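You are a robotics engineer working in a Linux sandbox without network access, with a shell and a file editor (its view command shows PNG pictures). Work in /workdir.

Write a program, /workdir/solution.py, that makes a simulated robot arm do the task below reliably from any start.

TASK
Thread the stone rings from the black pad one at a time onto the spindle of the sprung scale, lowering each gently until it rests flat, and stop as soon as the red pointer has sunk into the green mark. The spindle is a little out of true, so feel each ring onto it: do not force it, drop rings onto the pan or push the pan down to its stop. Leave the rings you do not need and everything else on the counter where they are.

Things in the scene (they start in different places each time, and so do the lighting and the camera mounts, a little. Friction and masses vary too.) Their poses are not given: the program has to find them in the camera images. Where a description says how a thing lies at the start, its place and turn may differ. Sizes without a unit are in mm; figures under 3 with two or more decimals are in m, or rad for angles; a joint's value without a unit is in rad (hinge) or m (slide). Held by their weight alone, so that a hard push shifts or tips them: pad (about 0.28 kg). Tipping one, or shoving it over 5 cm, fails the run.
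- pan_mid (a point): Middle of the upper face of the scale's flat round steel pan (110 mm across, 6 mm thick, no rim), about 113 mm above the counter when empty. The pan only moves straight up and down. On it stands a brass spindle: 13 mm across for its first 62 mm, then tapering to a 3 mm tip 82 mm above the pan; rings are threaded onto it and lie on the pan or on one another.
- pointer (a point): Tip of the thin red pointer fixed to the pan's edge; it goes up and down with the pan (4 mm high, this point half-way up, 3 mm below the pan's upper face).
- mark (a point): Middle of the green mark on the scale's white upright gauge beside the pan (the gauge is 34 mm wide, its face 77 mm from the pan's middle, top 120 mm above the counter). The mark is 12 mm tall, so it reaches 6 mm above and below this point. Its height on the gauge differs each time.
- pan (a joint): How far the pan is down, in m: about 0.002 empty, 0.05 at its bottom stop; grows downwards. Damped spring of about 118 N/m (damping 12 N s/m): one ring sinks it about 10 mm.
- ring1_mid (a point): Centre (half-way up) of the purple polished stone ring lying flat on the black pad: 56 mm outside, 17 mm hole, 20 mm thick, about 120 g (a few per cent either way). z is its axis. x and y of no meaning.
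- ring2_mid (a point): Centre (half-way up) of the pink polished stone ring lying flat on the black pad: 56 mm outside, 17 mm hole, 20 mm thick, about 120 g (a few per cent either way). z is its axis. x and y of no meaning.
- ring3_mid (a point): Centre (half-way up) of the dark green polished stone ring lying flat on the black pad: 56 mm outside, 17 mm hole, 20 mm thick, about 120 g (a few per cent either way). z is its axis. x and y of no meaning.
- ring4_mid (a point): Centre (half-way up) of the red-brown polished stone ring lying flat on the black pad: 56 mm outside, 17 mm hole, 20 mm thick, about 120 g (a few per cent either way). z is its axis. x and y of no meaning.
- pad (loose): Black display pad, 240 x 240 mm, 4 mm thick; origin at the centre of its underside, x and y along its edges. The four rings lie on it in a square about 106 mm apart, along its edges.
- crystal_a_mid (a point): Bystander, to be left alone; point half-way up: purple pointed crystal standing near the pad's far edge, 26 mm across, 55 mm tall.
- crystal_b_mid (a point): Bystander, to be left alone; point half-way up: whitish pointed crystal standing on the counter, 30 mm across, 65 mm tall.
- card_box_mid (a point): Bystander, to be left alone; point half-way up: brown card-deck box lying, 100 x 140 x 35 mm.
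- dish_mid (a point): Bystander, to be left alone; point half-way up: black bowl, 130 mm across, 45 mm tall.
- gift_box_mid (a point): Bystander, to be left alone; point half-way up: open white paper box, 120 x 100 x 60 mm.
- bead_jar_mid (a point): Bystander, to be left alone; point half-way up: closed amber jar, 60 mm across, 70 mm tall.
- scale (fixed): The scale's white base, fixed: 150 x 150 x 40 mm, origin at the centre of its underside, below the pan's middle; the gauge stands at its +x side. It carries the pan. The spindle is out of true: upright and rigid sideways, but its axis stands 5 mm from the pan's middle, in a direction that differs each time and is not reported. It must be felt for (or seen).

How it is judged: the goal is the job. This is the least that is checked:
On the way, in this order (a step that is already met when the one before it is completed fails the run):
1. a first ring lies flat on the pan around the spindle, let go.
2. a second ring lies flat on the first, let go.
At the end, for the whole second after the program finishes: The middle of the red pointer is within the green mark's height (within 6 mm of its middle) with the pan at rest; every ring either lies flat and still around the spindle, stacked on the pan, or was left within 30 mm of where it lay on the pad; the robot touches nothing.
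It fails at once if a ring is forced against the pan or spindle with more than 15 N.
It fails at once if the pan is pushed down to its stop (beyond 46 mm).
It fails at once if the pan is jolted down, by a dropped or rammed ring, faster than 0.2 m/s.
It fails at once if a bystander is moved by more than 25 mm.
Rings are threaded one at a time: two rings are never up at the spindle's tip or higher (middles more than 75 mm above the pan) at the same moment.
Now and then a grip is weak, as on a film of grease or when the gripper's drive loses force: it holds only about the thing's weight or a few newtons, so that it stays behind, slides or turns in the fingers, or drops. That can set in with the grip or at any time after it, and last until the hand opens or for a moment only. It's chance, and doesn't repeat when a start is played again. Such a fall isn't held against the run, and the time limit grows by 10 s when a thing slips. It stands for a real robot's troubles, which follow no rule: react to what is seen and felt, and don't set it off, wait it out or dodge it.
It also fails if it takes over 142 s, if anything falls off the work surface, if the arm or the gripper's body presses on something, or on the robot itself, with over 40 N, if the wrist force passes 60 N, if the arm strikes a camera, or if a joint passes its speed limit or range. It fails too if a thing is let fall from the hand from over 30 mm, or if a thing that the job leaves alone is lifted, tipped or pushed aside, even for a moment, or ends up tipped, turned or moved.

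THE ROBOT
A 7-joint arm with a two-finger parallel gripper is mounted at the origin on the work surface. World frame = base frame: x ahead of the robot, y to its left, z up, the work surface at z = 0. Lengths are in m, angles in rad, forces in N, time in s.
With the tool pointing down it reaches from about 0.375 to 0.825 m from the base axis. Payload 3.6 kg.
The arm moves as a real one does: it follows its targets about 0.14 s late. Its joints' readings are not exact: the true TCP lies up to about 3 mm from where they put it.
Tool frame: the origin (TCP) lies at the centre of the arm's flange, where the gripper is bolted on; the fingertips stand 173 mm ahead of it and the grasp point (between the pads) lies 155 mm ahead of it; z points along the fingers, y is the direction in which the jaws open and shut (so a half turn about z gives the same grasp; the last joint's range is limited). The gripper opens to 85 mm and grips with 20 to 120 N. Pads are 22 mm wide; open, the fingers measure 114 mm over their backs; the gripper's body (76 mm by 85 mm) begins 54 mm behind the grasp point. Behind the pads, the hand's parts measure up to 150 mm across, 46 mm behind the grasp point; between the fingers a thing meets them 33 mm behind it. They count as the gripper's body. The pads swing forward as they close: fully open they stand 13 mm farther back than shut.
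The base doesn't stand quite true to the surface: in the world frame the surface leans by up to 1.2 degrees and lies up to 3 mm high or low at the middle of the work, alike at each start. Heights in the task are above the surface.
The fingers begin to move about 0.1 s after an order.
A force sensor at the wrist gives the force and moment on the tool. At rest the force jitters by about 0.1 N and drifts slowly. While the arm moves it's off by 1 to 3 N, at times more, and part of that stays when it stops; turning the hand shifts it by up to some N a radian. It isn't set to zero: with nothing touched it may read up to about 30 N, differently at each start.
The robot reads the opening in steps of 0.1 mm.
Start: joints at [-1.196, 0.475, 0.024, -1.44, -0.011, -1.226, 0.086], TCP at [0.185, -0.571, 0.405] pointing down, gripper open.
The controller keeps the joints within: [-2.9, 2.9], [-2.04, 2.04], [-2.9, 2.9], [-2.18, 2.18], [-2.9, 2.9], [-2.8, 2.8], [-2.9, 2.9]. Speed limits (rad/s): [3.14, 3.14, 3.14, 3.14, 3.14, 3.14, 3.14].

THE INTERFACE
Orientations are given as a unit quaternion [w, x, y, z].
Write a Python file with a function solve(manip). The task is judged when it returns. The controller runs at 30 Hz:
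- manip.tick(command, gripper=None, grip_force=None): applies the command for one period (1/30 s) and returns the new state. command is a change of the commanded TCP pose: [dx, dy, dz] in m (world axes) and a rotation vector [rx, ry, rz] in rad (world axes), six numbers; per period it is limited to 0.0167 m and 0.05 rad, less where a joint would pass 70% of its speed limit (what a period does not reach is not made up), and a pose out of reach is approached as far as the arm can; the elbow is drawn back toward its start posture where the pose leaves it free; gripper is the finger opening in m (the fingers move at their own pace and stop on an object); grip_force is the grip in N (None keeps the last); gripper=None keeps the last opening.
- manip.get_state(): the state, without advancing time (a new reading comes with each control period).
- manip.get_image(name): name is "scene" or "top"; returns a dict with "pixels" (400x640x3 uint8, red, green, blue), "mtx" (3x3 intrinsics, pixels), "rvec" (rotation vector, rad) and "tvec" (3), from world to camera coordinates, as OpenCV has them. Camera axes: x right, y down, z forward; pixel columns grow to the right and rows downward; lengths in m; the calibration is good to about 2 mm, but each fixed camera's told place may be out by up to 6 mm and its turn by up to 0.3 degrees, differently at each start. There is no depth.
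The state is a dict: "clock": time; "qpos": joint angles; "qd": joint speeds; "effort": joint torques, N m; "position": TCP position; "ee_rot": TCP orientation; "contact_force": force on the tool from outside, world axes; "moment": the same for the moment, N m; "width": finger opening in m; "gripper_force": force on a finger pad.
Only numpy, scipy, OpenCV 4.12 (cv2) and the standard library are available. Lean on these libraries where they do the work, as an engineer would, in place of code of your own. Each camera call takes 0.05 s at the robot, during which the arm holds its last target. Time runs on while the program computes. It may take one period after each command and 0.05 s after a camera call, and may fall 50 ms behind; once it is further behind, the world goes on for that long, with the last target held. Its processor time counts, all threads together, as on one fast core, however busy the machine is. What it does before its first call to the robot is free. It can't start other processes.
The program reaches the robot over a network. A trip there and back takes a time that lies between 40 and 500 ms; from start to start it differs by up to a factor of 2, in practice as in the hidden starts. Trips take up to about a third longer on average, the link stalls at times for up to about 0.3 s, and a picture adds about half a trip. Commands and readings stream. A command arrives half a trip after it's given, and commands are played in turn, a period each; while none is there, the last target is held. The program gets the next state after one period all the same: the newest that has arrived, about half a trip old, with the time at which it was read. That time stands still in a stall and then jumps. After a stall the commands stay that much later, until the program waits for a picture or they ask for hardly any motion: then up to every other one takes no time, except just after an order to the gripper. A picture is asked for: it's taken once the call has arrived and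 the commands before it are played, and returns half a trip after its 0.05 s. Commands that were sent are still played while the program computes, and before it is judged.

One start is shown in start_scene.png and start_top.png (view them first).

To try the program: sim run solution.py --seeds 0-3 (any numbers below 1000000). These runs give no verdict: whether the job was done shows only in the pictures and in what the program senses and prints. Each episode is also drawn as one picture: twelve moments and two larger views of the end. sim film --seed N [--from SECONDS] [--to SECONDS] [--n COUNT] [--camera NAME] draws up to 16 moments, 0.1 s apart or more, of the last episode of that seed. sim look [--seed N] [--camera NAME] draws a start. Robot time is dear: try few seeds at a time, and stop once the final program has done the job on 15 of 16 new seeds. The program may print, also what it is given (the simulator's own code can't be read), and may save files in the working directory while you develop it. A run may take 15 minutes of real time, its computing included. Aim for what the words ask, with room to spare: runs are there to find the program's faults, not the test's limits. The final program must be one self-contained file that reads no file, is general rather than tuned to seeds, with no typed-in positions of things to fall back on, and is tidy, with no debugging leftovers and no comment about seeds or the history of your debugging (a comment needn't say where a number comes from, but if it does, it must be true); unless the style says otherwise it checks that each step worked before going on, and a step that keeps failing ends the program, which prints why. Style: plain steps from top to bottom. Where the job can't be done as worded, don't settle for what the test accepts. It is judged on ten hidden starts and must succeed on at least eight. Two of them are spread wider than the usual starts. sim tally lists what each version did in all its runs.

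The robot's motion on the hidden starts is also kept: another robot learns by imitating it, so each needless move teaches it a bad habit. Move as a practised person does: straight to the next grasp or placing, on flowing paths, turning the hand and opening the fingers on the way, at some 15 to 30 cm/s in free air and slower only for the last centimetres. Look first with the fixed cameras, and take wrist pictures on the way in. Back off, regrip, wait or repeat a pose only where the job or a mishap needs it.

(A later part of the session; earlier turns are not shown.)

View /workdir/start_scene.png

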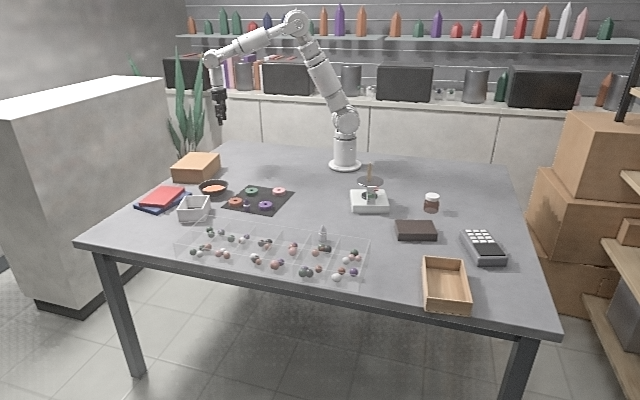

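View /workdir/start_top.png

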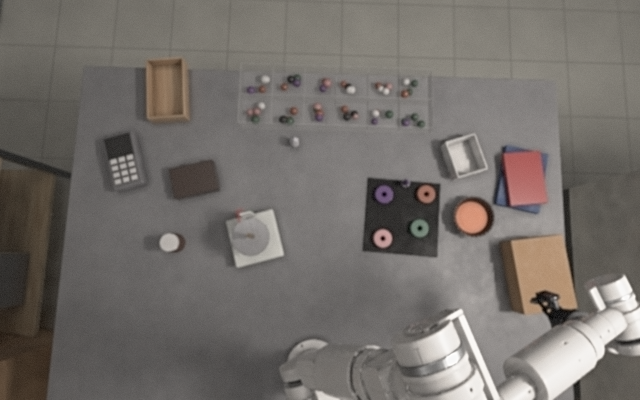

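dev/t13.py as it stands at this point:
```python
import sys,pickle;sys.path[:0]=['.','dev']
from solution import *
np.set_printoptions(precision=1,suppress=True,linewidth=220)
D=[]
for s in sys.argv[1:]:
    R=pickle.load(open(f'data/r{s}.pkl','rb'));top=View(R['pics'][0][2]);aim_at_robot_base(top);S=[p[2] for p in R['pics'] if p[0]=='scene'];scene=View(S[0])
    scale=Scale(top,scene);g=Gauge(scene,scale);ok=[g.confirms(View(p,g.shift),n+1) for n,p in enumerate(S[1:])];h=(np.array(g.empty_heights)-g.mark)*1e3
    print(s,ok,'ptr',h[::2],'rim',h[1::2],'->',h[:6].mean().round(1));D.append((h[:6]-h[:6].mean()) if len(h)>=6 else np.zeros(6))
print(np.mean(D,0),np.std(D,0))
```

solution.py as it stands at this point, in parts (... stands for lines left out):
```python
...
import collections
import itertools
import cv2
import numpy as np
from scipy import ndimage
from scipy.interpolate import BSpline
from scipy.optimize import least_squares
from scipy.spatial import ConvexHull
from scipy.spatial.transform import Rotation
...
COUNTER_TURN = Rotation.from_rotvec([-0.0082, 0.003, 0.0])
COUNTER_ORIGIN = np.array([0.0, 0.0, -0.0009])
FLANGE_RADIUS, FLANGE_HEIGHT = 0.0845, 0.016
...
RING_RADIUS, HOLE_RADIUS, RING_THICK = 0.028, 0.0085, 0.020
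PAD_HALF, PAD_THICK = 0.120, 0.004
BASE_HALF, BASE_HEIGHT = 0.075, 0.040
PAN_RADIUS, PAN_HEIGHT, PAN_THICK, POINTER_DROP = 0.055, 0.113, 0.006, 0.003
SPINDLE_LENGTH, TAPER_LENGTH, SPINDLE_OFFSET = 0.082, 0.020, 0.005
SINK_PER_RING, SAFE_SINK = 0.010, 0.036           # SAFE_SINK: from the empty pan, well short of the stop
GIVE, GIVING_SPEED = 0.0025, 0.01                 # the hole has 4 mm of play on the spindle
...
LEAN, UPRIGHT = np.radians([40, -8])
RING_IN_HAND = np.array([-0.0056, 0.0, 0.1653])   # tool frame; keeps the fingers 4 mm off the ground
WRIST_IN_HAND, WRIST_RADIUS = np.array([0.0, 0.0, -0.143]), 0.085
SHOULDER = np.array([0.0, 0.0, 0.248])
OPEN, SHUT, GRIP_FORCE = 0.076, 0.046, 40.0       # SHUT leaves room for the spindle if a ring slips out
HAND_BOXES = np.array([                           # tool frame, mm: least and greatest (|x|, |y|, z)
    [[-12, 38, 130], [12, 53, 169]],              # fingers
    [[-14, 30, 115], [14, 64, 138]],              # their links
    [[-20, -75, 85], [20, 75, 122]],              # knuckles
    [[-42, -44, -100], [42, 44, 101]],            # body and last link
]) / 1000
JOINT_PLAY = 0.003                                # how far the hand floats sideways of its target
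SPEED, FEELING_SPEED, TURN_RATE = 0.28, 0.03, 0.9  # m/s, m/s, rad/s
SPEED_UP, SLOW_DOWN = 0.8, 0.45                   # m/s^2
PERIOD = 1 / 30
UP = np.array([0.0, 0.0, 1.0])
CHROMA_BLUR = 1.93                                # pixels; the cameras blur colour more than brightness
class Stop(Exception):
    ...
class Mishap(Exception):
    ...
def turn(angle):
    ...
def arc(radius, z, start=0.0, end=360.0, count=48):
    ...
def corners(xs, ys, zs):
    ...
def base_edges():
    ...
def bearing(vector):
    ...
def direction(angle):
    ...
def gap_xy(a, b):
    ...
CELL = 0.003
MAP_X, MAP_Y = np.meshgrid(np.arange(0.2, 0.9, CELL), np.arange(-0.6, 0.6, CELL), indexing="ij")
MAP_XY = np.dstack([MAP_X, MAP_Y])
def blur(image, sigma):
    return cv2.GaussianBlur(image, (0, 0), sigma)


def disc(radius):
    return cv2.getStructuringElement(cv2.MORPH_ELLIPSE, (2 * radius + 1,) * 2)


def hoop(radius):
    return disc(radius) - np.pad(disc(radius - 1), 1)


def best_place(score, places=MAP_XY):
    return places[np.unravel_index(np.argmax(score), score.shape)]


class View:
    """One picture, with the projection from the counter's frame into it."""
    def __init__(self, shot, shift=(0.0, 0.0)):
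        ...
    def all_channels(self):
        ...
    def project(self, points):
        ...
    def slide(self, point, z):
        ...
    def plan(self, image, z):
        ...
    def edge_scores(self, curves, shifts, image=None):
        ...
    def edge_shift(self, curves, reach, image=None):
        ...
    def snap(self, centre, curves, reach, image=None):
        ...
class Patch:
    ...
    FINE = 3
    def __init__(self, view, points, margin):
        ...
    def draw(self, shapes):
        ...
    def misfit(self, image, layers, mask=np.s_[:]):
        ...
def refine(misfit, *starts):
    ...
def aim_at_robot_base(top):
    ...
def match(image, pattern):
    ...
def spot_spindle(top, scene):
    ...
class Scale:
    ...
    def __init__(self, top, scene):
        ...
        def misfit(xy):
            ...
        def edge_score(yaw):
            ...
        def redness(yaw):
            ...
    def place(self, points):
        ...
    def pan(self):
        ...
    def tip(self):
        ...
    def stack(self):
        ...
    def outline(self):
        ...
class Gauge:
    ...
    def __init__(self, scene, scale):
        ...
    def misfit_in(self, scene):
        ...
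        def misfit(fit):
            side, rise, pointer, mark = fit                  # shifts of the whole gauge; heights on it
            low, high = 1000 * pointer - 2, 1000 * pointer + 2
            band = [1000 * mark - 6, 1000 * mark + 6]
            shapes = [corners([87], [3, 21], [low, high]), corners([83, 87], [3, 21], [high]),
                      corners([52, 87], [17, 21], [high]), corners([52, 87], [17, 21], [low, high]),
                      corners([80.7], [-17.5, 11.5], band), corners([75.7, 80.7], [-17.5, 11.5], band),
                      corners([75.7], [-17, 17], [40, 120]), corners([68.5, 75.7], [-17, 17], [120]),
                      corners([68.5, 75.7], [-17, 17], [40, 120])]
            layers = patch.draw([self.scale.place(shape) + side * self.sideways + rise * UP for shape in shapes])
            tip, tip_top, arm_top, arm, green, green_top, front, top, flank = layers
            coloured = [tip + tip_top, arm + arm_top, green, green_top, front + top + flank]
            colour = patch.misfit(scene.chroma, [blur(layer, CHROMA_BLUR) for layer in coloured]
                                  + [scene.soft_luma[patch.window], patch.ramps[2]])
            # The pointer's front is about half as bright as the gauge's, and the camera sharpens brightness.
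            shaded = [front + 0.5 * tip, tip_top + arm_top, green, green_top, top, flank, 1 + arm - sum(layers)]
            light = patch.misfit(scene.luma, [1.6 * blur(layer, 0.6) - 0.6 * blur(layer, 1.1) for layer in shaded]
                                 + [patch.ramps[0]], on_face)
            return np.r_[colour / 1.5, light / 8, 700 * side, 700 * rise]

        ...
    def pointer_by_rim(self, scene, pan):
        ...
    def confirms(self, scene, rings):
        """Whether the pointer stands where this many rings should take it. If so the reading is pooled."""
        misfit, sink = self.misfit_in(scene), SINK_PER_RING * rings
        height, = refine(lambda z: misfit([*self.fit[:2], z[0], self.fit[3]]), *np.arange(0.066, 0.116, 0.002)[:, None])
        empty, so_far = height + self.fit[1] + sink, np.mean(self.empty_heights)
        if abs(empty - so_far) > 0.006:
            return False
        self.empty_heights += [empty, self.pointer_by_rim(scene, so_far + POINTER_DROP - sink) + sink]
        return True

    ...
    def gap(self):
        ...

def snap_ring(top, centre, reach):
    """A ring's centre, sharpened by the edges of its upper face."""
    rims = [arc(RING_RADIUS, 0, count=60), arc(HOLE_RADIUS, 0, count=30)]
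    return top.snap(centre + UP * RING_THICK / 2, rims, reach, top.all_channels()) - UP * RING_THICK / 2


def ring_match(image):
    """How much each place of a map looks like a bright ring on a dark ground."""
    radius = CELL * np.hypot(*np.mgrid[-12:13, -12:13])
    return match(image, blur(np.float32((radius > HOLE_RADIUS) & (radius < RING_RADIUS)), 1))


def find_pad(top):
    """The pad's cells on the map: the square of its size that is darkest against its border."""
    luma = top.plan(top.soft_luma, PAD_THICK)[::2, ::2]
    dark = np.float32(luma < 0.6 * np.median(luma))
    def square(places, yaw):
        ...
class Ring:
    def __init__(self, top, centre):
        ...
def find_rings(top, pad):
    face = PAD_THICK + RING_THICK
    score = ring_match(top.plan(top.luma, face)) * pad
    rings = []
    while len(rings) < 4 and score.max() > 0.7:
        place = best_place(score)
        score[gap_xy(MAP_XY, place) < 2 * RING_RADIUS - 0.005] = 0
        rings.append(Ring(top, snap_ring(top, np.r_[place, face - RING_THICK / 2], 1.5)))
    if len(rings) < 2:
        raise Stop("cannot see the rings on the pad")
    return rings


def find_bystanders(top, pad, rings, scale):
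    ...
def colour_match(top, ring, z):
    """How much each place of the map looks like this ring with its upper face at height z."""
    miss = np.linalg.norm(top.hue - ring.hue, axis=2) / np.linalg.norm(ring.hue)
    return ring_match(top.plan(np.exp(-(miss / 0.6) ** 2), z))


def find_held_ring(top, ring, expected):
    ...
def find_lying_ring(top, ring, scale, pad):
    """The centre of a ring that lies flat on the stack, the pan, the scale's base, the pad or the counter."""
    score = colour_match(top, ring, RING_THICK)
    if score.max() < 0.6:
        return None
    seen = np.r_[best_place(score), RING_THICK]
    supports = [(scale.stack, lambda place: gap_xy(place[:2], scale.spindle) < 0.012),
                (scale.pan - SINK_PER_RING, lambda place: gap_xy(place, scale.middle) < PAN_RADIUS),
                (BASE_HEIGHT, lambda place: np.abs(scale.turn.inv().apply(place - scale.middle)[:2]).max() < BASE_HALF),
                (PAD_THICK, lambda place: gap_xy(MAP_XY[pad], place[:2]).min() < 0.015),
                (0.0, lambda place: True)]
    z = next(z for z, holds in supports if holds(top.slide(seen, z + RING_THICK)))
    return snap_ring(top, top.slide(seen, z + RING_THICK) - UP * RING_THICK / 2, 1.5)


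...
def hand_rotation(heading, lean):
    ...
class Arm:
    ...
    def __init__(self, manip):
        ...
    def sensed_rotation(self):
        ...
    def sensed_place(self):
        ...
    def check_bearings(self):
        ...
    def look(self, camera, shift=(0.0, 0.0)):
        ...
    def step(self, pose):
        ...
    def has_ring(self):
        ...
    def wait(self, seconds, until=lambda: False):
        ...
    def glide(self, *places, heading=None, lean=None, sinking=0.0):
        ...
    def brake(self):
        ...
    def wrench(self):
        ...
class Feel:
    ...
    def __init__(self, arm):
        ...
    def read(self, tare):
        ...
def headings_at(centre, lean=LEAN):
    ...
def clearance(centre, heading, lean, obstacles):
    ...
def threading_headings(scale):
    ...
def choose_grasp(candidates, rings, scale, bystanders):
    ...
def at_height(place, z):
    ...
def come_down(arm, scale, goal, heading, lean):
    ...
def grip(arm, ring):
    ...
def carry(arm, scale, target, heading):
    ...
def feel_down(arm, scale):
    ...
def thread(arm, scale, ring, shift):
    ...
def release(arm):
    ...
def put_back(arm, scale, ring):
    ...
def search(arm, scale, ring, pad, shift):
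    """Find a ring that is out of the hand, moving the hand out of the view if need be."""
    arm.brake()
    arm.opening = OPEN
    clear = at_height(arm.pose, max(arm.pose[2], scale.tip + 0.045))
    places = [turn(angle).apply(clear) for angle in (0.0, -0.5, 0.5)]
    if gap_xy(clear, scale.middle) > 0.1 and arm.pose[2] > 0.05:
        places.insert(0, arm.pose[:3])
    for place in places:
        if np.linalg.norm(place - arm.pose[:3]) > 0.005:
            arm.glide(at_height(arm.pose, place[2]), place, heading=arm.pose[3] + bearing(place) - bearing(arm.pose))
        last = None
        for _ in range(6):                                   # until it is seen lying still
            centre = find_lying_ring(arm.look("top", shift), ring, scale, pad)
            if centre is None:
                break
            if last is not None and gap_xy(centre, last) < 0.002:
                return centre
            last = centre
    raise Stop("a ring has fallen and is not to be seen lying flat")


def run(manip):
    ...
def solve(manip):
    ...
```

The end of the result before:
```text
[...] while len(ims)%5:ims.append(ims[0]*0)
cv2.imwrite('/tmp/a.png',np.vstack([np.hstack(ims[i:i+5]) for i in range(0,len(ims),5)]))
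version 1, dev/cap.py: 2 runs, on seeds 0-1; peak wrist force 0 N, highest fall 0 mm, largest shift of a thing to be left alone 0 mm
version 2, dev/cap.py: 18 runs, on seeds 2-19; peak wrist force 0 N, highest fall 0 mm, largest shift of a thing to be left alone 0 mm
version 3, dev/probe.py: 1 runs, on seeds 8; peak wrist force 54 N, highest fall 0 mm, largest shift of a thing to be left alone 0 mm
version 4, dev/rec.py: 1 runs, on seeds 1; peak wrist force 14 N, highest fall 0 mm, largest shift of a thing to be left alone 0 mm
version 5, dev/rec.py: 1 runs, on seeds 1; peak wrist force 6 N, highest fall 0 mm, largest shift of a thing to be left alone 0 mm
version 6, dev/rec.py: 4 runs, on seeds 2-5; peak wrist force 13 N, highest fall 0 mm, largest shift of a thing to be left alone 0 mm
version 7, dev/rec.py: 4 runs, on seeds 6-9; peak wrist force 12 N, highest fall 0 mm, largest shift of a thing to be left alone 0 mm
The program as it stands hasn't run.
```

```bash
cd /workdir && python3 dev/t13.py 1 2 3 4 5 6 7 8 9; python3 - <<'P'
import pickle
for s in range(1,10):
    R=pickle.load(open(f'data/r{s}.pkl','rb'));print(s,[(p[0],p[1]) for p in R['pics']])
P
```

View /workdir/start_scene.png

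```text
1 [True, True, True] ptr [28.6 26.2 28.7 28.1] rim [29.  29.6 28.2 29.2] -> 28.4
2 [True, True, True] ptr [28.9 28.  27.8 27.4] rim [29.4 29.5 29.4 28.6] -> 28.8
3 [True, True, True] ptr [23.1 26.6 25.6 27. ] rim [24.8 25.7 24.9 24.9] -> 25.1
4 [True, True] ptr [20.  20.6 23.6] rim [22.3 22.7 22.7] -> 22.0
5 [True, True, True] ptr [27.7 25.2 26.9 27.4] rim [25.4 27.4 26.4 26.9] -> 26.5
6 [True, True] ptr [21.1 20.7 20.3] rim [22.  22.2 22.3] -> 21.4
7 [True, True, False] ptr [32.2 32.  34.1] rim [32.5 33.  33.9] -> 32.9
8 [True, True, True] ptr [27.  27.  27.1 28.6] rim [26.8 25.6 26.2 28.1] -> 26.6
9 [True, True] ptr [16.5 21.2 21.1] rim [18.8 17.3 17.6] -> 18.8
[-0.6  0.1 -0.3  0.3  0.5  0.1] [1.1 0.5 1.4 0.9 1.  0.7]
1 [('top', 1), ('scene', 1), ('top', 183), ('scene', 307), ('top', 484), ('scene', 611), ('top', 800), ('scene', 885)]
2 [('top', 0), ('scene', 0), ('scene', 305), ('scene', 578), ('scene', 815)]
3 [('top', 0), ('scene', 0), ('scene', 305), ('top', 467), ('top', 467), ('scene', 752), ('scene', 1077)]
4 [('top', 0), ('scene', 0), ('scene', 330), ('scene', 597)]
5 [('top', 0), ('scene', 0), ('scene', 307), ('scene', 575), ('scene', 867)]
6 [('top', 0), ('scene', 0), ('scene', 275), ('scene', 582)]
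7 [('top', 0), ('scene', 0), ('scene', 352), ('scene', 644), ('scene', 944), ('top', 979), ('top', 979), ('top', 979), ('top', 979), ('top', 979), ('top', 979), ('top', 1031), ('top', 1031), ('top', 1031), ('top', 1031), ('top', 1031), ('top', 1031), ('top', 1112), ('top', 1112), ('top', 1112), ('top', 1112), ('top', 1112), ('top', 1112)]
8 [('top', 0), ('scene', 0), ('scene', 292), ('scene', 557), ('scene', 837)]
9 [('top', 0), ('scene', 0), ('scene', 315), ('scene', 584)]
```

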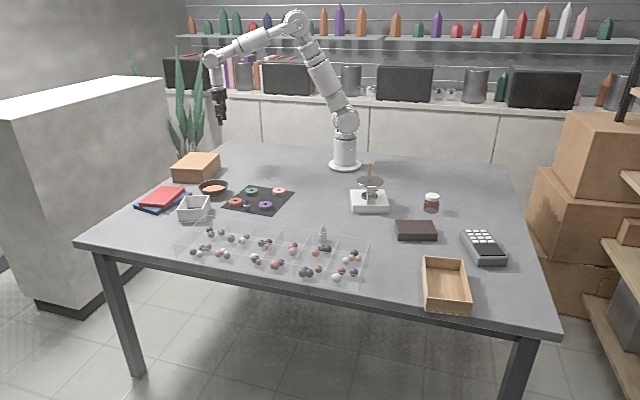

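```bash
cd /workdir && cat > dev/t15.py <<'P'
import sys,pickle;sys.path[:0]=['.','dev']
from solution import *
np.set_printoptions(precision=1,suppress=True,linewidth=250)
for s in sys.argv[1:]:
    R=pickle.load(open(f'data/r{s}.pkl','rb'));top=View(R['pics'][0][2]);aim_at_robot_base(top);S=[p[2] for p in R['pics'] if p[0]=='scene'];scene=View(S[0])
    scale=Scale(top,scene);g=Gauge(scene,scale);e=np.mean(g.empty_heights)
    for n,p in enumerate(S):
        v=View(p,g.shift);m=g.misfit_in(v)
        d=np.arange(-0.014,0.0141,0.002)
        c=np.array([np.sum(m([*g.fit[:2],e-0.01*n+x-g.fit[1],g.fit[3]])**2) for x in d]);
        middle=scale.middle
        facing, gauge = np.degrees([bearing(v.eye - middle), scale.turn.as_rotvec()[2]])
        near = [(facing - 85, min(gauge - 25, facing - 35)), (max(gauge + 35, facing + 30), facing + 85)]
        r=[]
        for x in d:
            pan=e+0.003-0.01*n+x
            rims = [arc(PAN_RADIUS, z, *span, 16) for span in near for z in (pan, pan - PAN_THICK)]
            rims.append(arc(PAN_RADIUS, pan, facing + 95, facing + 265))
            r.append(v.edge_scores([middle+k for k in rims],np.zeros((1,2)),v.all_channels())[0])
        print(s,n,'ptr',(c-c.min()).round().astype(int),'rim',(np.array(r)-min(r)).round().astype(int))
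P
python3 dev/t15.py 1 2 3 4 5 6 7 8 9
```

```text
1 0 ptr [584 491 405 333 240 116  45   0  55 326 434 518 613 839 946] rim [139 133 157 206 218 193 232 310 238 149 179 144  60  21   0]
1 1 ptr [521 397 257 138  32   0   1  40 127 237 315 461 624 800 952] rim [  0  22  53 132 218 272 290 308 293 176 105 115  56   5   1]
1 2 ptr [ 627  421  261  125   47   11    1    0  170  268  515  609  792  968 1167] rim [ 36  44  94 188 251 271 271 259 225 120  72  74  44  23   0]
1 3 ptr [ 863  781  544  408  223  127   25    0  139  238  277  458  687  911 1040] rim [ 74  83  86 151 218 253 291 293 258 205 124  66  50  22   0]
2 0 ptr [1130  998  865  675  442  216   56    0  128  327  534  736  934 1108 1267] rim [141 162 180 190 221 229 239 248 215 137  54  45  44  19   0]
2 1 ptr [1118 1118  979  662  342   90    0    3  157  355  517  692  865 1066 1239] rim [  0   5  43  76 169 260 349 406 387 325 260 234 206 128  70]
2 2 ptr [1027  827  559  330  159   40    0   46  305  538  632  722  870 1003 1150] rim [ 10   0  24  56  85 116 157 183 164 124 121 152 146 128 122]
2 3 ptr [ 895  780  639  461  301  138    0   52  168  280  463  735  988 1074 1011] rim [ 66  72  76  93 114 130 148 154 151 111  63  45  35   9   0]
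3 0 ptr [ 924  818  629  467  302   98    0   19   75  280  431  658  814  923 1093] rim [ 18  37  47  83 144 210 326 410 397 304 155  84  59  36   0]
3 1 ptr [974 802 692 565 547 437 257  88   0  35 335 475 669 792 979] rim [  0  19  41  71 121 161 202 245 263 216 148  73  51  49  20]
3 2 ptr [1052  933  740  592  382  181   85   15    0  141  222  480  592  910 1092] rim [  0   2  24  62 120 178 220 253 254 202 131  82  50  37  39]
3 3 ptr [802 563 602 396 428 256 215  75   0   1 108 199 370 533 837] rim [  0   1   7  18  65 136 208 286 282 241 141  53  41  28   1]
4 0 ptr [429 396 340 271 167  89   0  26 197 265 299 340 377 426 455] rim [  0  13  47 106 157 193 286 408 387 278 192 142  93  33   6]
4 1 ptr [188 151 118  89  64  37   3   0  33  75  86 103 123 151 174] rim [  0   3  19  79 144 191 219 320 312 247 211 196 148  77  33]
4 2 ptr [269 229 178 133  92  55  32  20   0  11  58  98 117 176 189] rim [  0   9  10  15  44  67  99 190 267 236 233 248 245 190  97]
5 0 ptr [1565 1388 1220 1021  750  435  201    8    0  272  454  603  812 1030 1195] rim [  7  38  87 132 194 310 397 394 358 262 137 116 104  50   0]
5 1 ptr [409 386 364 319 216  78   0  18  86 211 290 307 330 359 418] rim [  1   0  31  94 191 295 348 403 396 289 253 234 153  78  62]
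5 2 ptr [401 383 321 242 158  85  32   0  24 111 221 329 414 480 531] rim [  0  17  38 103 209 302 377 396 367 259 177 144 108  54  14]
5 3 ptr [347 376 385 315 225 116  45   0  14  35  57 112 198 320 387] rim [ 38  40  61  95 152 232 306 382 352 283 207 132 107  69   0]
6 0 ptr [695 562 445 342 237 156  74   0 188 561 640 580 589 659 730] rim [ 42  63  88 124 159 190 278 386 379 295 211 156  86  27   0]
6 1 ptr [419 355 313 259 215 186   0   5 557 572 442 387 422 453 525] rim [  0  39  60  96 188 208 234 350 350 262 233 152 113  56  18]
6 2 ptr [415 369 271 201 109  42   0   6  27  52  92 167 248 355 426] rim [  0  21  52 113 165 216 256 355 365 273 250 221 145 101  49]
7 0 ptr [2169 1906 1545 1162  723  342   69    0   81  442  849 1272 1615 1890 2059] rim [ 19  50  73 112 172 273 339 344 321 212 111  80  52  22   0]
7 1 ptr [1362 1265 1090  860  582  276   52    0  129  347  715  958 1301 1513 1752] rim [  0  16  50  82  92 118 176 200 196 143 150 164 121 102  79]
7 2 ptr [894 766 696 608 526 321 120  17   0 175 341 566 662 829 826] rim [ 31  35  51  41  65 112 122 154 159  95  33  29  34  20   0]
7 3 ptr [885 811 697 577 397 160  47   0  65 139 266 431 686 789 878] rim [100  98 115 111 102 115 139 159 136  77  54  28   0  12   0]
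8 0 ptr [214 130 136  88  59  26   6   0  35  26  61  62 117 138 176] rim [ 67  72 104 163 191 209 249 265 217 142 103  99  48   1   0]
8 1 ptr [193 163 135 166 133  85  53   0   9 201 162 185 181 263 281] rim [ 43  80 110 130 155 160 174 213 172  88  80  66  32   6   0]
8 2 ptr [150 101 105  60  43  30  13   0  58  27  55  27  93 101 203] rim [ 43  47  83 138 168 189 194 199 175 104  54  33  18  10   0]
8 3 ptr [136 107  63  57  22  30   2   6   0  26  21  47  86 205 208] rim [101  93  91 111 164 194 219 232 240 196  95  52  40   9   0]
9 0 ptr [121  95  79  63  48  19   0   2  13  21  42  49  67  76  95] rim [ 71  58  43  65 107 145 191 227 234 170  96  82  54  32   0]
9 1 ptr [61 61 42 31 27 20 17  3  2  0  9 27 45 73 89] rim [  0  20  37  89 162 226 292 315 273 219 173 129  75  35  24]
9 2 ptr [106  91  96  84  79  65  58  50   1   0  60  70  92 101 120] rim [  0  11  31  87 178 252 308 335 314 246 146  95  68  25  11]
```

```bash
cd /workdir && cat > dev/t16.py <<'P'
import sys,pickle;sys.path[:0]=['.','dev']
from solution import *
R=pickle.load(open('data/r7.pkl','rb'));T=[p[2] for p in R['pics'] if p[0]=='top']
top=View(T[0]);aim_at_robot_base(top);pad=find_pad(top);rings=find_rings(top,pad)
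for r in rings:print(r.centre.round(3),r.hue.round(3))
ims=[cv2.resize(T[i]['pixels'][:,:,::-1],None,fx=1.4,fy=1.4,interpolation=cv2.INTER_CUBIC) for i in (0,1,7,13)]
cv2.imwrite('/tmp/a.png',np.vstack([np.hstack(ims[:2]),np.hstack(ims[2:])]))
for s in range(20):
    try:S=pickle.load(open(f'data/s{s}.pkl','rb'))
    except Exception as e:print(e);continue
    if s==0:print(S.keys() if isinstance(S,dict) else type(S))
P
python3 dev/t16.py
```

View /tmp/a.png

```text
[ 0.461 -0.165  0.014] [ 0.21  -0.128]
[ 0.426 -0.257  0.014] [-0.073 -0.031]
[ 0.505 -0.315  0.014] [ 0.125 -0.045]
[ 0.579 -0.193  0.014] [0.081 0.116]
dict_keys(['state', 'scene', 'top'])
```

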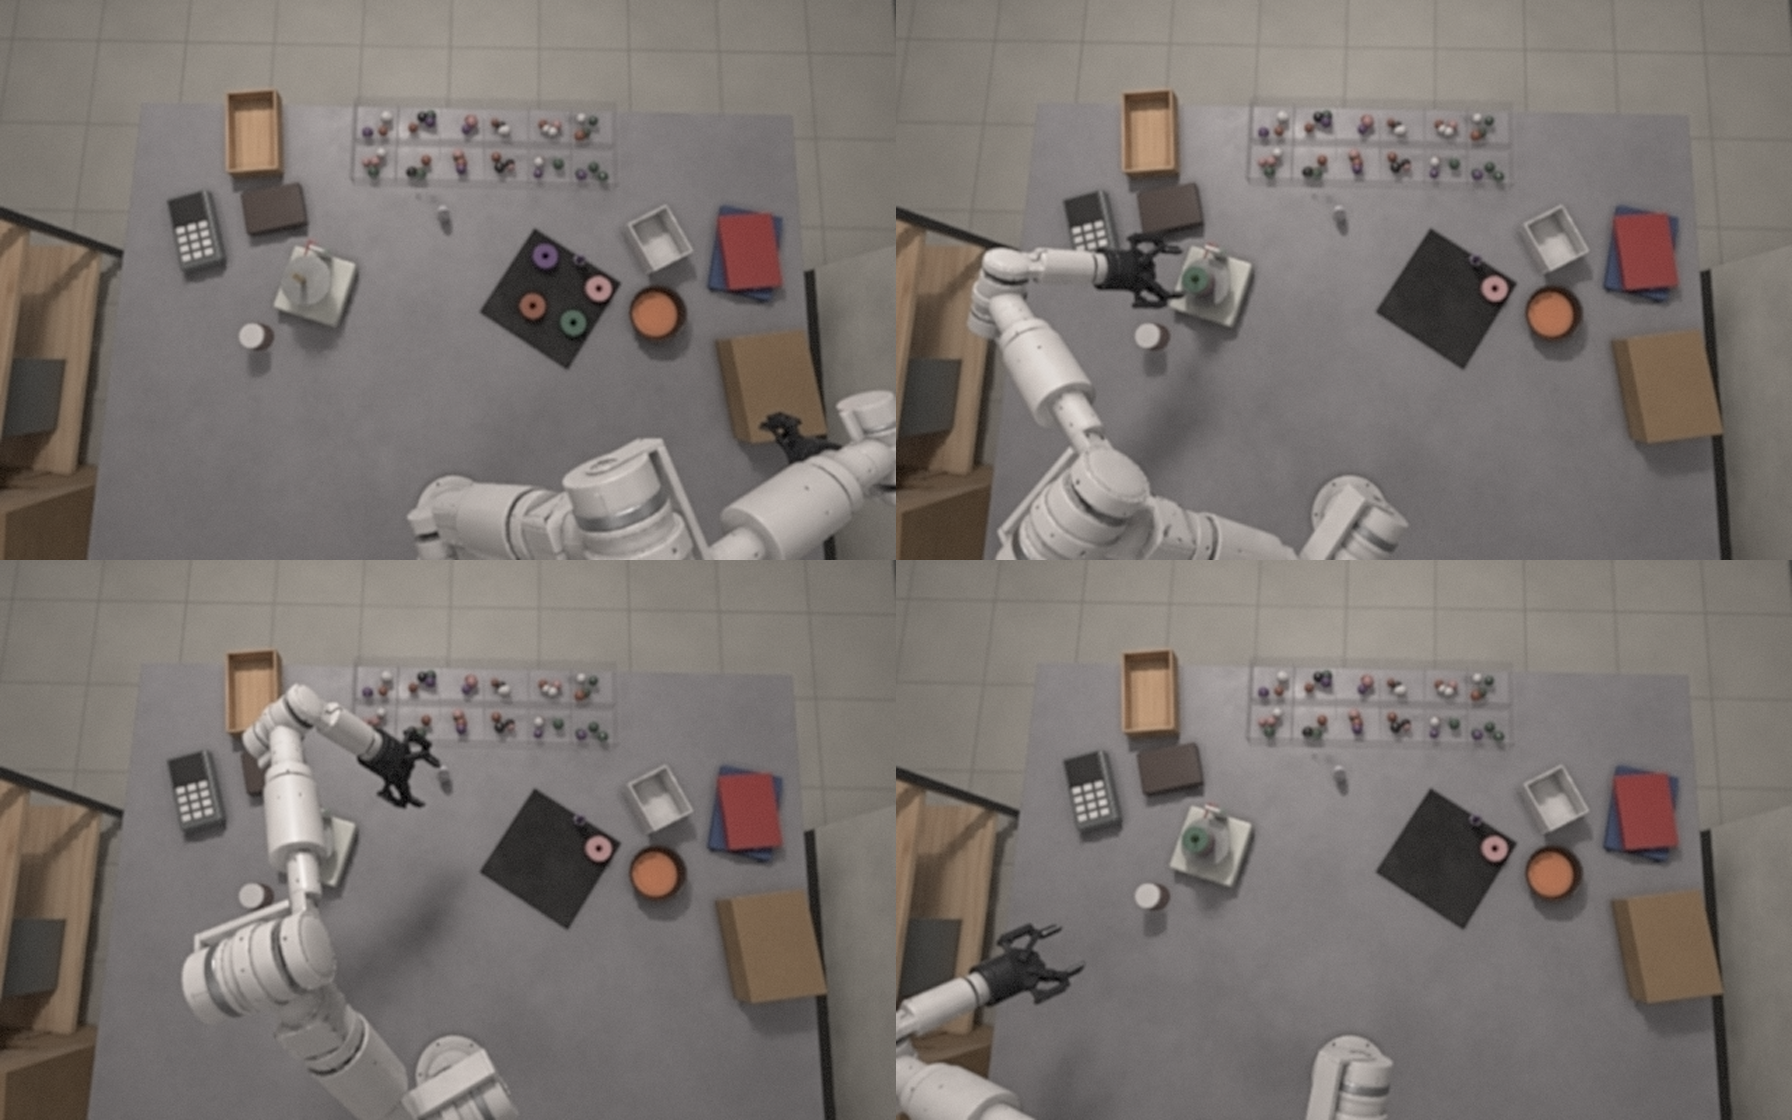

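```bash
cd /workdir && cat > dev/t17.py <<'P'
import sys,pickle;sys.path[:0]=['.','dev']
from solution import *
np.set_printoptions(precision=2,suppress=True,linewidth=220)
TOL=float(sys.argv[1])
def cm(top,ring,z):
    miss = np.linalg.norm(top.hue - ring.hue, axis=2) / np.linalg.norm(ring.hue)
    radius = CELL * np.hypot(*np.mgrid[-15:16, -15:16])
    face,around=(radius>0.011)&(radius<0.025),(radius>0.036)&(radius<0.045)
    return cv2.filter2D(top.plan(np.exp(-(miss/TOL)**2),z),-1,face/face.sum()-around/around.sum())
T=[];F=[]
for s in range(20):
    top=View(pickle.load(open(f'data/s{s}.pkl','rb'))['top']);aim_at_robot_base(top);rings=find_rings(top,find_pad(top));o=[]
    for r in sorted(rings,key=lambda r:r.hue[0]):
        sc=cm(top,r,0.024);n=gap_xy(MAP_XY,r.centre[:2])<0.03
        o.append([sc[n].max(),sc[~n].max(),1e3*gap_xy(best_place(sc),r.centre[:2])])
    T.append(o)
T=np.array(T);print('true min',T[...,0].min(0),'false max',T[...,1].max(0),'err',T[...,2].max(0))
for s in (1,3,7):
    R=pickle.load(open(f'data/r{s}.pkl','rb'));P=[p[2] for p in R['pics'] if p[0]=='top'];t0=View(P[0]);aim_at_robot_base(t0);rings=sorted(find_rings(t0,find_pad(t0)),key=lambda r:r.hue[0])
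    for i in ([1,2,3] if s==1 else [1] if s==3 else [1,7,13]):
        top=View(P[i],t0.shift);print(s,i,[(round(float(cm(top,r,0.024).max()),2),best_place(cm(top,r,0.024))) for r in rings])
P
for t in 0.6 0.5 0.4; do python3 dev/t17.py $t; done
```

```text
Traceback (most recent call last):
  File "/workdir/dev/t17.py", line 12, in <module>
    top=View(pickle.load(open(f'data/s{s}.pkl','rb'))['top']);aim_at_robot_base(top);rings=find_rings(top,find_pad(top));o=[]
  File "/workdir/solution.py", line 125, in __init__
    ycc = cv2.cvtColor(shot["pixels"].astype(np.float32), cv2.COLOR_RGB2YCrCb)
                       ~~~~^^^^^^^^^^
TypeError: list indices must be integers or slices, not str
Traceback (most recent call last):
  File "/workdir/dev/t17.py", line 12, in <module>
    top=View(pickle.load(open(f'data/s{s}.pkl','rb'))['top']);aim_at_robot_base(top);rings=find_rings(top,find_pad(top));o=[]
  File "/workdir/solution.py", line 125, in __init__
    ycc = cv2.cvtColor(shot["pixels"].astype(np.float32), cv2.COLOR_RGB2YCrCb)
                       ~~~~^^^^^^^^^^
TypeError: list indices must be integers or slices, not str
Traceback (most recent call last):
  File "/workdir/dev/t17.py", line 12, in <module>
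    top=View(pickle.load(open(f'data/s{s}.pkl','rb'))['top']);aim_at_robot_base(top);rings=find_rings(top,find_pad(top));o=[]
  File "/workdir/solution.py", line 125, in __init__
    ycc = cv2.cvtColor(shot["pixels"].astype(np.float32), cv2.COLOR_RGB2YCrCb)
                       ~~~~^^^^^^^^^^
TypeError: list indices must be integers or slices, not str
```

```bash
cd /workdir && sed -i "s/'rb'))\['top'\])/'rb'))['top'][0])/" dev/t17.py; for t in 0.6 0.5 0.4; do python3 dev/t17.py $t; done
```

```text
true min [0.86 0.85 0.58 0.73] false max [0.3  0.21 0.4  0.46] err [4.53 3.29 3.57 2.83]
1 1 [(0.81, array([0.63, 0.17])), (0.87, array([ 0.58, -0.22])), (0.59, array([ 0.5 , -0.33])), (0.73, array([ 0.41, -0.26]))]
1 2 [(0.3, array([0.6 , 0.15])), (0.8, array([0.63, 0.16])), (0.59, array([ 0.5 , -0.33])), (0.73, array([ 0.41, -0.26]))]
1 3 [(0.18, array([ 0.79, -0.32])), (0.2, array([0.6 , 0.15])), (0.57, array([ 0.5 , -0.33])), (0.77, array([0.63, 0.16]))]
3 1 [(0.85, array([ 0.53, -0.37])), (0.87, array([ 0.57, -0.28])), (0.73, array([0.52, 0.29])), (0.78, array([ 0.43, -0.37]))]
7 1 [(0.89, array([0.51, 0.37])), (0.16, array([ 0.9 , -0.01])), (0.69, array([ 0.51, -0.31])), (0.37, array([ 0.37, -0.6 ]))]
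7 7 [(0.11, array([ 0.79, -0.32])), (0.17, array([ 0.9 , -0.01])), (0.68, array([ 0.51, -0.31])), (0.37, array([ 0.37, -0.6 ]))]
7 13 [(0.87, array([0.51, 0.37])), (0.16, array([ 0.9 , -0.01])), (0.68, array([ 0.51, -0.31])), (0.36, array([ 0.37, -0.6 ]))]
true min [0.92 0.92 0.7  0.84] false max [0.26 0.2  0.39 0.47] err [4.53 3.29 3.57 2.83]
1 1 [(0.82, array([0.63, 0.17])), (0.93, array([ 0.58, -0.22])), (0.7, array([ 0.5 , -0.33])), (0.83, array([ 0.41, -0.26]))]
1 2 [(0.28, array([0.6 , 0.15])), (0.8, array([0.63, 0.16])), (0.7, array([ 0.5 , -0.33])), (0.83, array([ 0.41, -0.26]))]
1 3 [(0.12, array([ 0.79, -0.32])), (0.17, array([0.6 , 0.15])), (0.68, array([ 0.5 , -0.33])), (0.84, array([0.63, 0.16]))]
3 1 [(0.92, array([ 0.53, -0.37])), (0.93, array([ 0.57, -0.28])), (0.83, array([0.52, 0.29])), (0.87, array([ 0.43, -0.37]))]
7 1 [(0.89, array([0.51, 0.37])), (0.13, array([ 0.9 , -0.01])), (0.79, array([ 0.51, -0.31])), (0.35, array([ 0.49, -0.46]))]
7 7 [(0.06, array([ 0.79, -0.32])), (0.13, array([ 0.9 , -0.01])), (0.79, array([ 0.51, -0.31])), (0.35, array([ 0.49, -0.45]))]
7 13 [(0.86, array([0.51, 0.37])), (0.12, array([0.9 , 0.07])), (0.79, array([ 0.51, -0.31])), (0.35, array([ 0.49, -0.45]))]
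true min [0.93 0.95 0.81 0.92] false max [0.2  0.19 0.35 0.42] err [4.53 3.29 3.57 2.83]
1 1 [(0.79, array([0.63, 0.17])), (0.96, array([ 0.58, -0.22])), (0.82, array([ 0.5 , -0.33])), (0.92, array([ 0.41, -0.26]))]
1 2 [(0.24, array([0.6 , 0.15])), (0.75, array([0.63, 0.16])), (0.82, array([ 0.5 , -0.33])), (0.92, array([ 0.41, -0.26]))]
1 3 [(0.06, array([ 0.78, -0.31])), (0.12, array([0.6 , 0.15])), (0.8, array([ 0.5 , -0.33])), (0.89, array([0.63, 0.16]))]
3 1 [(0.96, array([ 0.53, -0.37])), (0.95, array([ 0.57, -0.28])), (0.9, array([0.52, 0.29])), (0.94, array([ 0.43, -0.37]))]
7 1 [(0.85, array([0.51, 0.37])), (0.09, array([0.9 , 0.07])), (0.89, array([ 0.51, -0.31])), (0.35, array([ 0.49, -0.46]))]
7 7 [(0.02, array([ 0.79, -0.32])), (0.08, array([0.88, 0.09])), (0.88, array([ 0.51, -0.31])), (0.35, array([ 0.49, -0.45]))]
7 13 [(0.82, array([0.51, 0.37])), (0.09, array([0.9 , 0.07])), (0.88, array([ 0.51, -0.31])), (0.35, array([ 0.49, -0.45]))]
```

```bash
cd /workdir && python3 - <<'P'
s=open('solution.py').read()
def rep(a,b):
    global s
    assert s.count(a)==1,a
    s=s.replace(a,b)
rep('''        misfit, sink = self.misfit_in(scene), SINK_PER_RING * rings
        height, = refine(lambda z: misfit([*self.fit[:2], z[0], self.fit[3]]), *np.arange(0.066, 0.116, 0.002)[:, None])
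        empty, so_far = height + self.fit[1] + sink, np.mean(self.empty_heights)
        if abs(empty - so_far) > 0.006:
            return False
        self.empty_heights += [empty, self.pointer_by_rim(scene, so_far + POINTER_DROP - sink) + sink]
        return True
''','''        misfit, (side, rise, _, mark) = self.misfit_in(scene), self.fit
        sink = SINK_PER_RING * rings
        expected = np.mean(self.empty_heights) - sink
        starts = expected + np.arange(-0.004, 0.0101, 0.002)[:, None]      # up to where it stood before
        height, = refine(lambda z: misfit([side, rise, z[0] - rise, mark]), *starts)
        if abs(height - expected) > 0.006:
            return False
        self.empty_heights += [height + sink, self.pointer_by_rim(scene, expected + POINTER_DROP) + sink]
        return True
''')
rep('''def ring_match(image):
    """How much each place of a map looks like a bright ring on a dark ground."""
    radius = CELL * np.hypot(*np.mgrid[-12:13, -12:13])
    return match(image, blur(np.float32((radius > HOLE_RADIUS) & (radius < RING_RADIUS)), 1))
''','''def band(inner, outer, cells):
    """The cells between two radii, in a square that reaches so many cells from its middle."""
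    radius = CELL * np.hypot(*np.mgrid[-cells:cells + 1, -cells:cells + 1])
    return np.float32((radius > inner) & (radius < outer))
''')
rep("    score = ring_match(top.plan(top.luma, face)) * pad\n","    score = match(top.plan(top.luma, face), blur(band(HOLE_RADIUS, RING_RADIUS, 12), 1)) * pad\n")
rep('''    """How much each place of the map looks like this ring with its upper face at height z."""
    miss = np.linalg.norm(top.hue - ring.hue, axis=2) / np.linalg.norm(ring.hue)
    return ring_match(top.plan(np.exp(-(miss / 0.6) ** 2), z))
''','''    """For each place of the map at height z: the share of this ring's colour there, less that around it."""
    miss = np.linalg.norm(top.hue - ring.hue, axis=2) / np.linalg.norm(ring.hue)
    face, around = band(0.011, 0.025, 15), band(0.036, 0.045, 15)
    return cv2.filter2D(top.plan(np.exp(-(miss / 0.45) ** 2), z), -1, face / face.sum() - around / around.sum())
''')
rep("    if score.max() < 0.6:\n        return None","    if score.max() < 0.55:\n        return None")
rep("RING_THICK) - UP * RING_THICK / 2, 1.5)","RING_THICK) - UP * RING_THICK / 2, 2)")
rep("for angle in (0.0, -0.5, 0.5)]","for angle in (0.0, 0.4, -0.5)]")
rep('''def hoop(radius):
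    return disc(radius) - np.pad(disc(radius - 1), 1)


''','')
rep("            band = [1000 * mark - 6, 1000 * mark + 6]","            stripe = [1000 * mark - 6, 1000 * mark + 6]")
rep("corners([80.7], [-17.5, 11.5], band), corners([75.7, 80.7], [-17.5, 11.5], band),","corners([80.7], [-17.5, 11.5], stripe), corners([75.7, 80.7], [-17.5, 11.5], stripe),")
open('solution.py','w').write(s)
P
grep -n hoop solution.py; python3 dev/t13.py 1 2 3 4 5 6 7 8 9
cat > dev/t18.py <<'P'
import sys,pickle;sys.path[:0]=['.','dev']
from solution import *
np.set_printoptions(precision=1,suppress=True,linewidth=220)
for s,idx,n in ((3,[1,2],1),(7,[1,2,7,13],2)):
    R=pickle.load(open(f'data/r{s}.pkl','rb'));P=[p[2] for p in R['pics'] if p[0]=='top'];t0=View(P[0]);aim_at_robot_base(t0);pad=find_pad(t0);rings=sorted(find_rings(t0,pad),key=lambda r:r.hue[0])
    scale=Scale(t0,View([p[2] for p in R['pics'] if p[0]=='scene'][0]));scale.rings=n;print(scale.spindle*1e3,[r.centre*1e3 for r in rings])
    for i in idx:
        top=View(P[i],t0.shift);print(s,i,[None if c is None else c*1e3 for c in (find_lying_ring(top,r,scale,pad) for r in rings)])
# a missing ring must be noticed
for s in range(1,10):
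    R=pickle.load(open(f'data/r{s}.pkl','rb'));top=View(R['pics'][0][2]);aim_at_robot_base(top);S=[p[2] for p in R['pics'] if p[0]=='scene'];scene=View(S[0])
    scale=Scale(top,scene);g=Gauge(scene,scale);h=list(g.empty_heights);o=[]
    for n,p in enumerate(S[:-1]):o.append(g.confirms(View(p,g.shift),n+1));g.empty_heights=list(h)
    print(s,o)
P
python3 dev/t18.py
```

```text
1 [True, True, True] ptr [28.6 26.2 28.3 28.4] rim [29.  29.6 28.2 28.7] -> 28.3
2 [True, True, True] ptr [28.9 27.9 27.8 27.4] rim [29.4 29.5 29.1 28.5] -> 28.8
3 [True, True, True] ptr [23.1 26.6 25.6 27. ] rim [24.8 25.7 24.6 24.9] -> 25.1
4 [True, True] ptr [20.  19.6 23.4] rim [22.3 22.7 22.7] -> 21.8
5 [True, True, True] ptr [27.7 24.9 26.9 26.8] rim [25.4 27.4 26.1 27. ] -> 26.4
6 [True, True] ptr [21.1 20.8 20.3] rim [22.  22.2 22.1] -> 21.4
7 [True, True, True] ptr [32.2 32.1 34.  32.5] rim [32.5 33.  33.9 32.8] -> 33.0
8 [True, True, True] ptr [27.  27.  27.1 28.6] rim [26.8 25.6 26.4 27.9] -> 26.6
9 [True, True] ptr [16.5 21.2 20.3] rim [18.8 17.3 17.6] -> 18.6
[-0.5  0.1 -0.4  0.3  0.4  0.1] [1.1 0.6 1.5 0.9 0.9 0.6]
[503.9 272.9] [array([ 533.3, -366.8,   14. ]), array([ 571.7, -276.5,   14. ]), array([ 482.7, -220.3,   14. ]), array([ 432.9, -370.6,   14. ])]
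3 1 [array([ 533.4, -366.6,   14. ]), array([ 570.8, -278.4,   14. ]), array([501.5, 269.6, 133. ]), array([ 432.9, -370.8,   14. ])]
3 2 [array([ 533.9, -366.6,   14. ]), array([ 571.8, -278.8,   14. ]), array([501.4, 269.3, 133. ]), array([ 432.9, -370.6,   14. ])]
[491.9 336.8] [array([ 426. , -256.9,   14. ]), array([ 578.7, -193. ,   14. ]), array([ 504.9, -314.8,   14. ]), array([ 461.5, -164.8,   14. ])]
7 1 [array([488.4, 334. , 143. ]), None, array([ 505.1, -315.1,   14. ]), None]
7 2 [array([488.4, 333.9, 143. ]), None, array([ 505.1, -314.8,   14. ]), None]
7 7 [None, None, array([ 505.3, -315.1,   14. ]), None]
7 13 [array([488.4, 334. , 143. ]), None, array([ 505.3, -315.1,   14. ]), None]
1 [False, False, False]
2 [False, False, False]
3 [False, False, False]
4 [False, False]
5 [False, False, False]
6 [False, False]
7 [False, False, False]
8 [False, False, False]
9 [False, False]
```

```bash
cd /workdir && python3 - <<'P'
s=open('solution.py').read()
a="    supports = [(scale.stack, lambda place"
assert a in s
s=s.replace(a,"    supports = [(scale.stack - SINK_PER_RING, lambda place")
open('solution.py','w').write(s)
P
python3 dev/t18.py | head -9; python3 dev/sum.py 2 3 4 5 6 7 8 9 | grep -v find_
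```

```text
[503.9 272.9] [array([ 533.3, -366.8,   14. ]), array([ 571.7, -276.5,   14. ]), array([ 482.7, -220.3,   14. ]), array([ 432.9, -370.6,   14. ])]
3 1 [array([ 533.4, -366.6,   14. ]), array([ 570.8, -278.4,   14. ]), array([502.8, 272. , 123. ]), array([ 432.9, -370.8,   14. ])]
3 2 [array([ 533.9, -366.6,   14. ]), array([ 571.8, -278.8,   14. ]), array([502.9, 271.3, 123. ]), array([ 432.9, -370.6,   14. ])]
[491.9 336.8] [array([ 426. , -256.9,   14. ]), array([ 578.7, -193. ,   14. ]), array([ 504.9, -314.8,   14. ]), array([ 461.5, -164.8,   14. ])]
7 1 [array([489.6, 337.1, 133. ]), None, array([ 505.1, -315.1,   14. ]), None]
7 2 [array([490. , 337.1, 133. ]), None, array([ 505.1, -314.8,   14. ]), None]
7 7 [None, None, array([ 505.3, -315.1,   14. ]), None]
7 13 [array([489.6, 337.1, 133. ]), None, array([ 505.3, -315.1,   14. ]), None]
1 [False, False, False]
== seed 2 q4 -1.89 q7 2.56
  grip t=5.5 slack 2.0 z 16.6 w 54.1 | feel True 3.8s moved [1.4 0.5] peak 5.7 F 6.9 end z 125/115
  grip t=16.0 slack 0.8 z 14.4 w 55.4 | feel True 3.1s moved [0. 0.] peak 0.6 F 1.3 end z 133/125
  grip t=25.5 slack -0.5 z 13.9 w 55.1 | feel True 2.7s moved [0. 0.] peak 0.6 F 1.0 end z 143/135
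== seed 3 q4 -2.03 q7 2.46
  grip t=5.0 slack 3.6 z 16.5 w 56.0 | feel True 3.3s moved [0. 0.] peak 0.5 F 1.1 end z 124/115
  grip t=21.8 slack 0.1 z 14.0 w 54.1 | feel True 3.6s moved [-0.2 -2.6] peak 1.1 F 1.8 end z 132/125
  grip t=33.9 slack -0.8 z 13.8 w 55.9 | feel True 3.0s moved [0. 0.] peak 0.6 F 1.1 end z 142/135
  weak at 16.7 17.7 31
== seed 4 q4 -2.01 q7 2.52
  grip t=5.7 slack 2.1 z 17.1 w 54.4 | feel True 4.2s moved [0.5 2.6] peak 2.4 F 3.3 end z 125/115
  grip t=16.7 slack 0.3 z 13.7 w 55.2 | feel True 2.9s moved [0. 0.] peak 0.4 F 0.8 end z 132/125
== seed 5 q4 -1.93 q7 2.51
  grip t=5.7 slack 4.0 z 16.8 w 55.9 | feel True 3.6s moved [0. 0.] peak 0.8 F 1.3 end z 120/115
  grip t=16.0 slack -0.7 z 14.3 w 54.7 | feel True 3.1s moved [0. 0.] peak 0.3 F 1.1 end z 133/125
  grip t=26.0 slack -1.1 z 13.4 w 54.7 | feel True 3.1s moved [0. 0.] peak 0.3 F 0.9 end z 140/135
== seed 6 q4 -2.04 q7 2.47
  grip t=4.5 slack 3.8 z 16.6 w 55.9 | feel True 2.8s moved [0. 0.] peak 0.6 F 1.0 end z 121/115
  grip t=14.8 slack -0.1 z 14.5 w 54.8 | feel True 2.9s moved [0. 0.] peak 0.5 F 1.3 end z 129/125
== seed 7 q4 -2.03 q7 2.43
  grip t=5.0 slack 4.0 z 16.6 w 54.9 | feel True 4.7s moved [1.1 1.2] peak 5.2 F 5.3 end z 123/115
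  grip t=17.5 slack -0.6 z 14.2 w 54.4 | feel True 2.8s moved [0. 0.] peak 0.6 F 1.2 end z 130/125
  grip t=28.1 slack -0.5 z 13.9 w 54.7 | feel True 2.4s moved [0. 0.] peak 0.7 F 1.1 end z 141/135
== seed 8 q4 -2.02 q7 2.5
  grip t=5.1 slack 3.4 z 17.0 w 54.3 | feel True 3.3s moved [0. 0.] peak 0.6 F 1.1 end z 121/115
  grip t=15.3 slack 0.4 z 13.4 w 56.0 | feel True 2.8s moved [0. 0.] peak 0.5 F 1.4 end z 134/125
  grip t=25.2 slack -0.4 z 14.1 w 54.3 | feel True 2.7s moved [0. 0.] peak 0.4 F 0.8 end z 140/135
  weak at 16.1 16.2 3
== seed 9 q4 -2.08 q7 2.54
  grip t=5.0 slack 3.6 z 16.7 w 55.1 | feel True 4.0s moved [1.9 4.3] peak 4.3 F 4.8 end z 122/115
  grip t=15.8 slack 0.2 z 14.2 w 54.8 | feel True 2.8s moved [-0.3 -2. ] peak 0.4 F 1.5 end z 130/125
```

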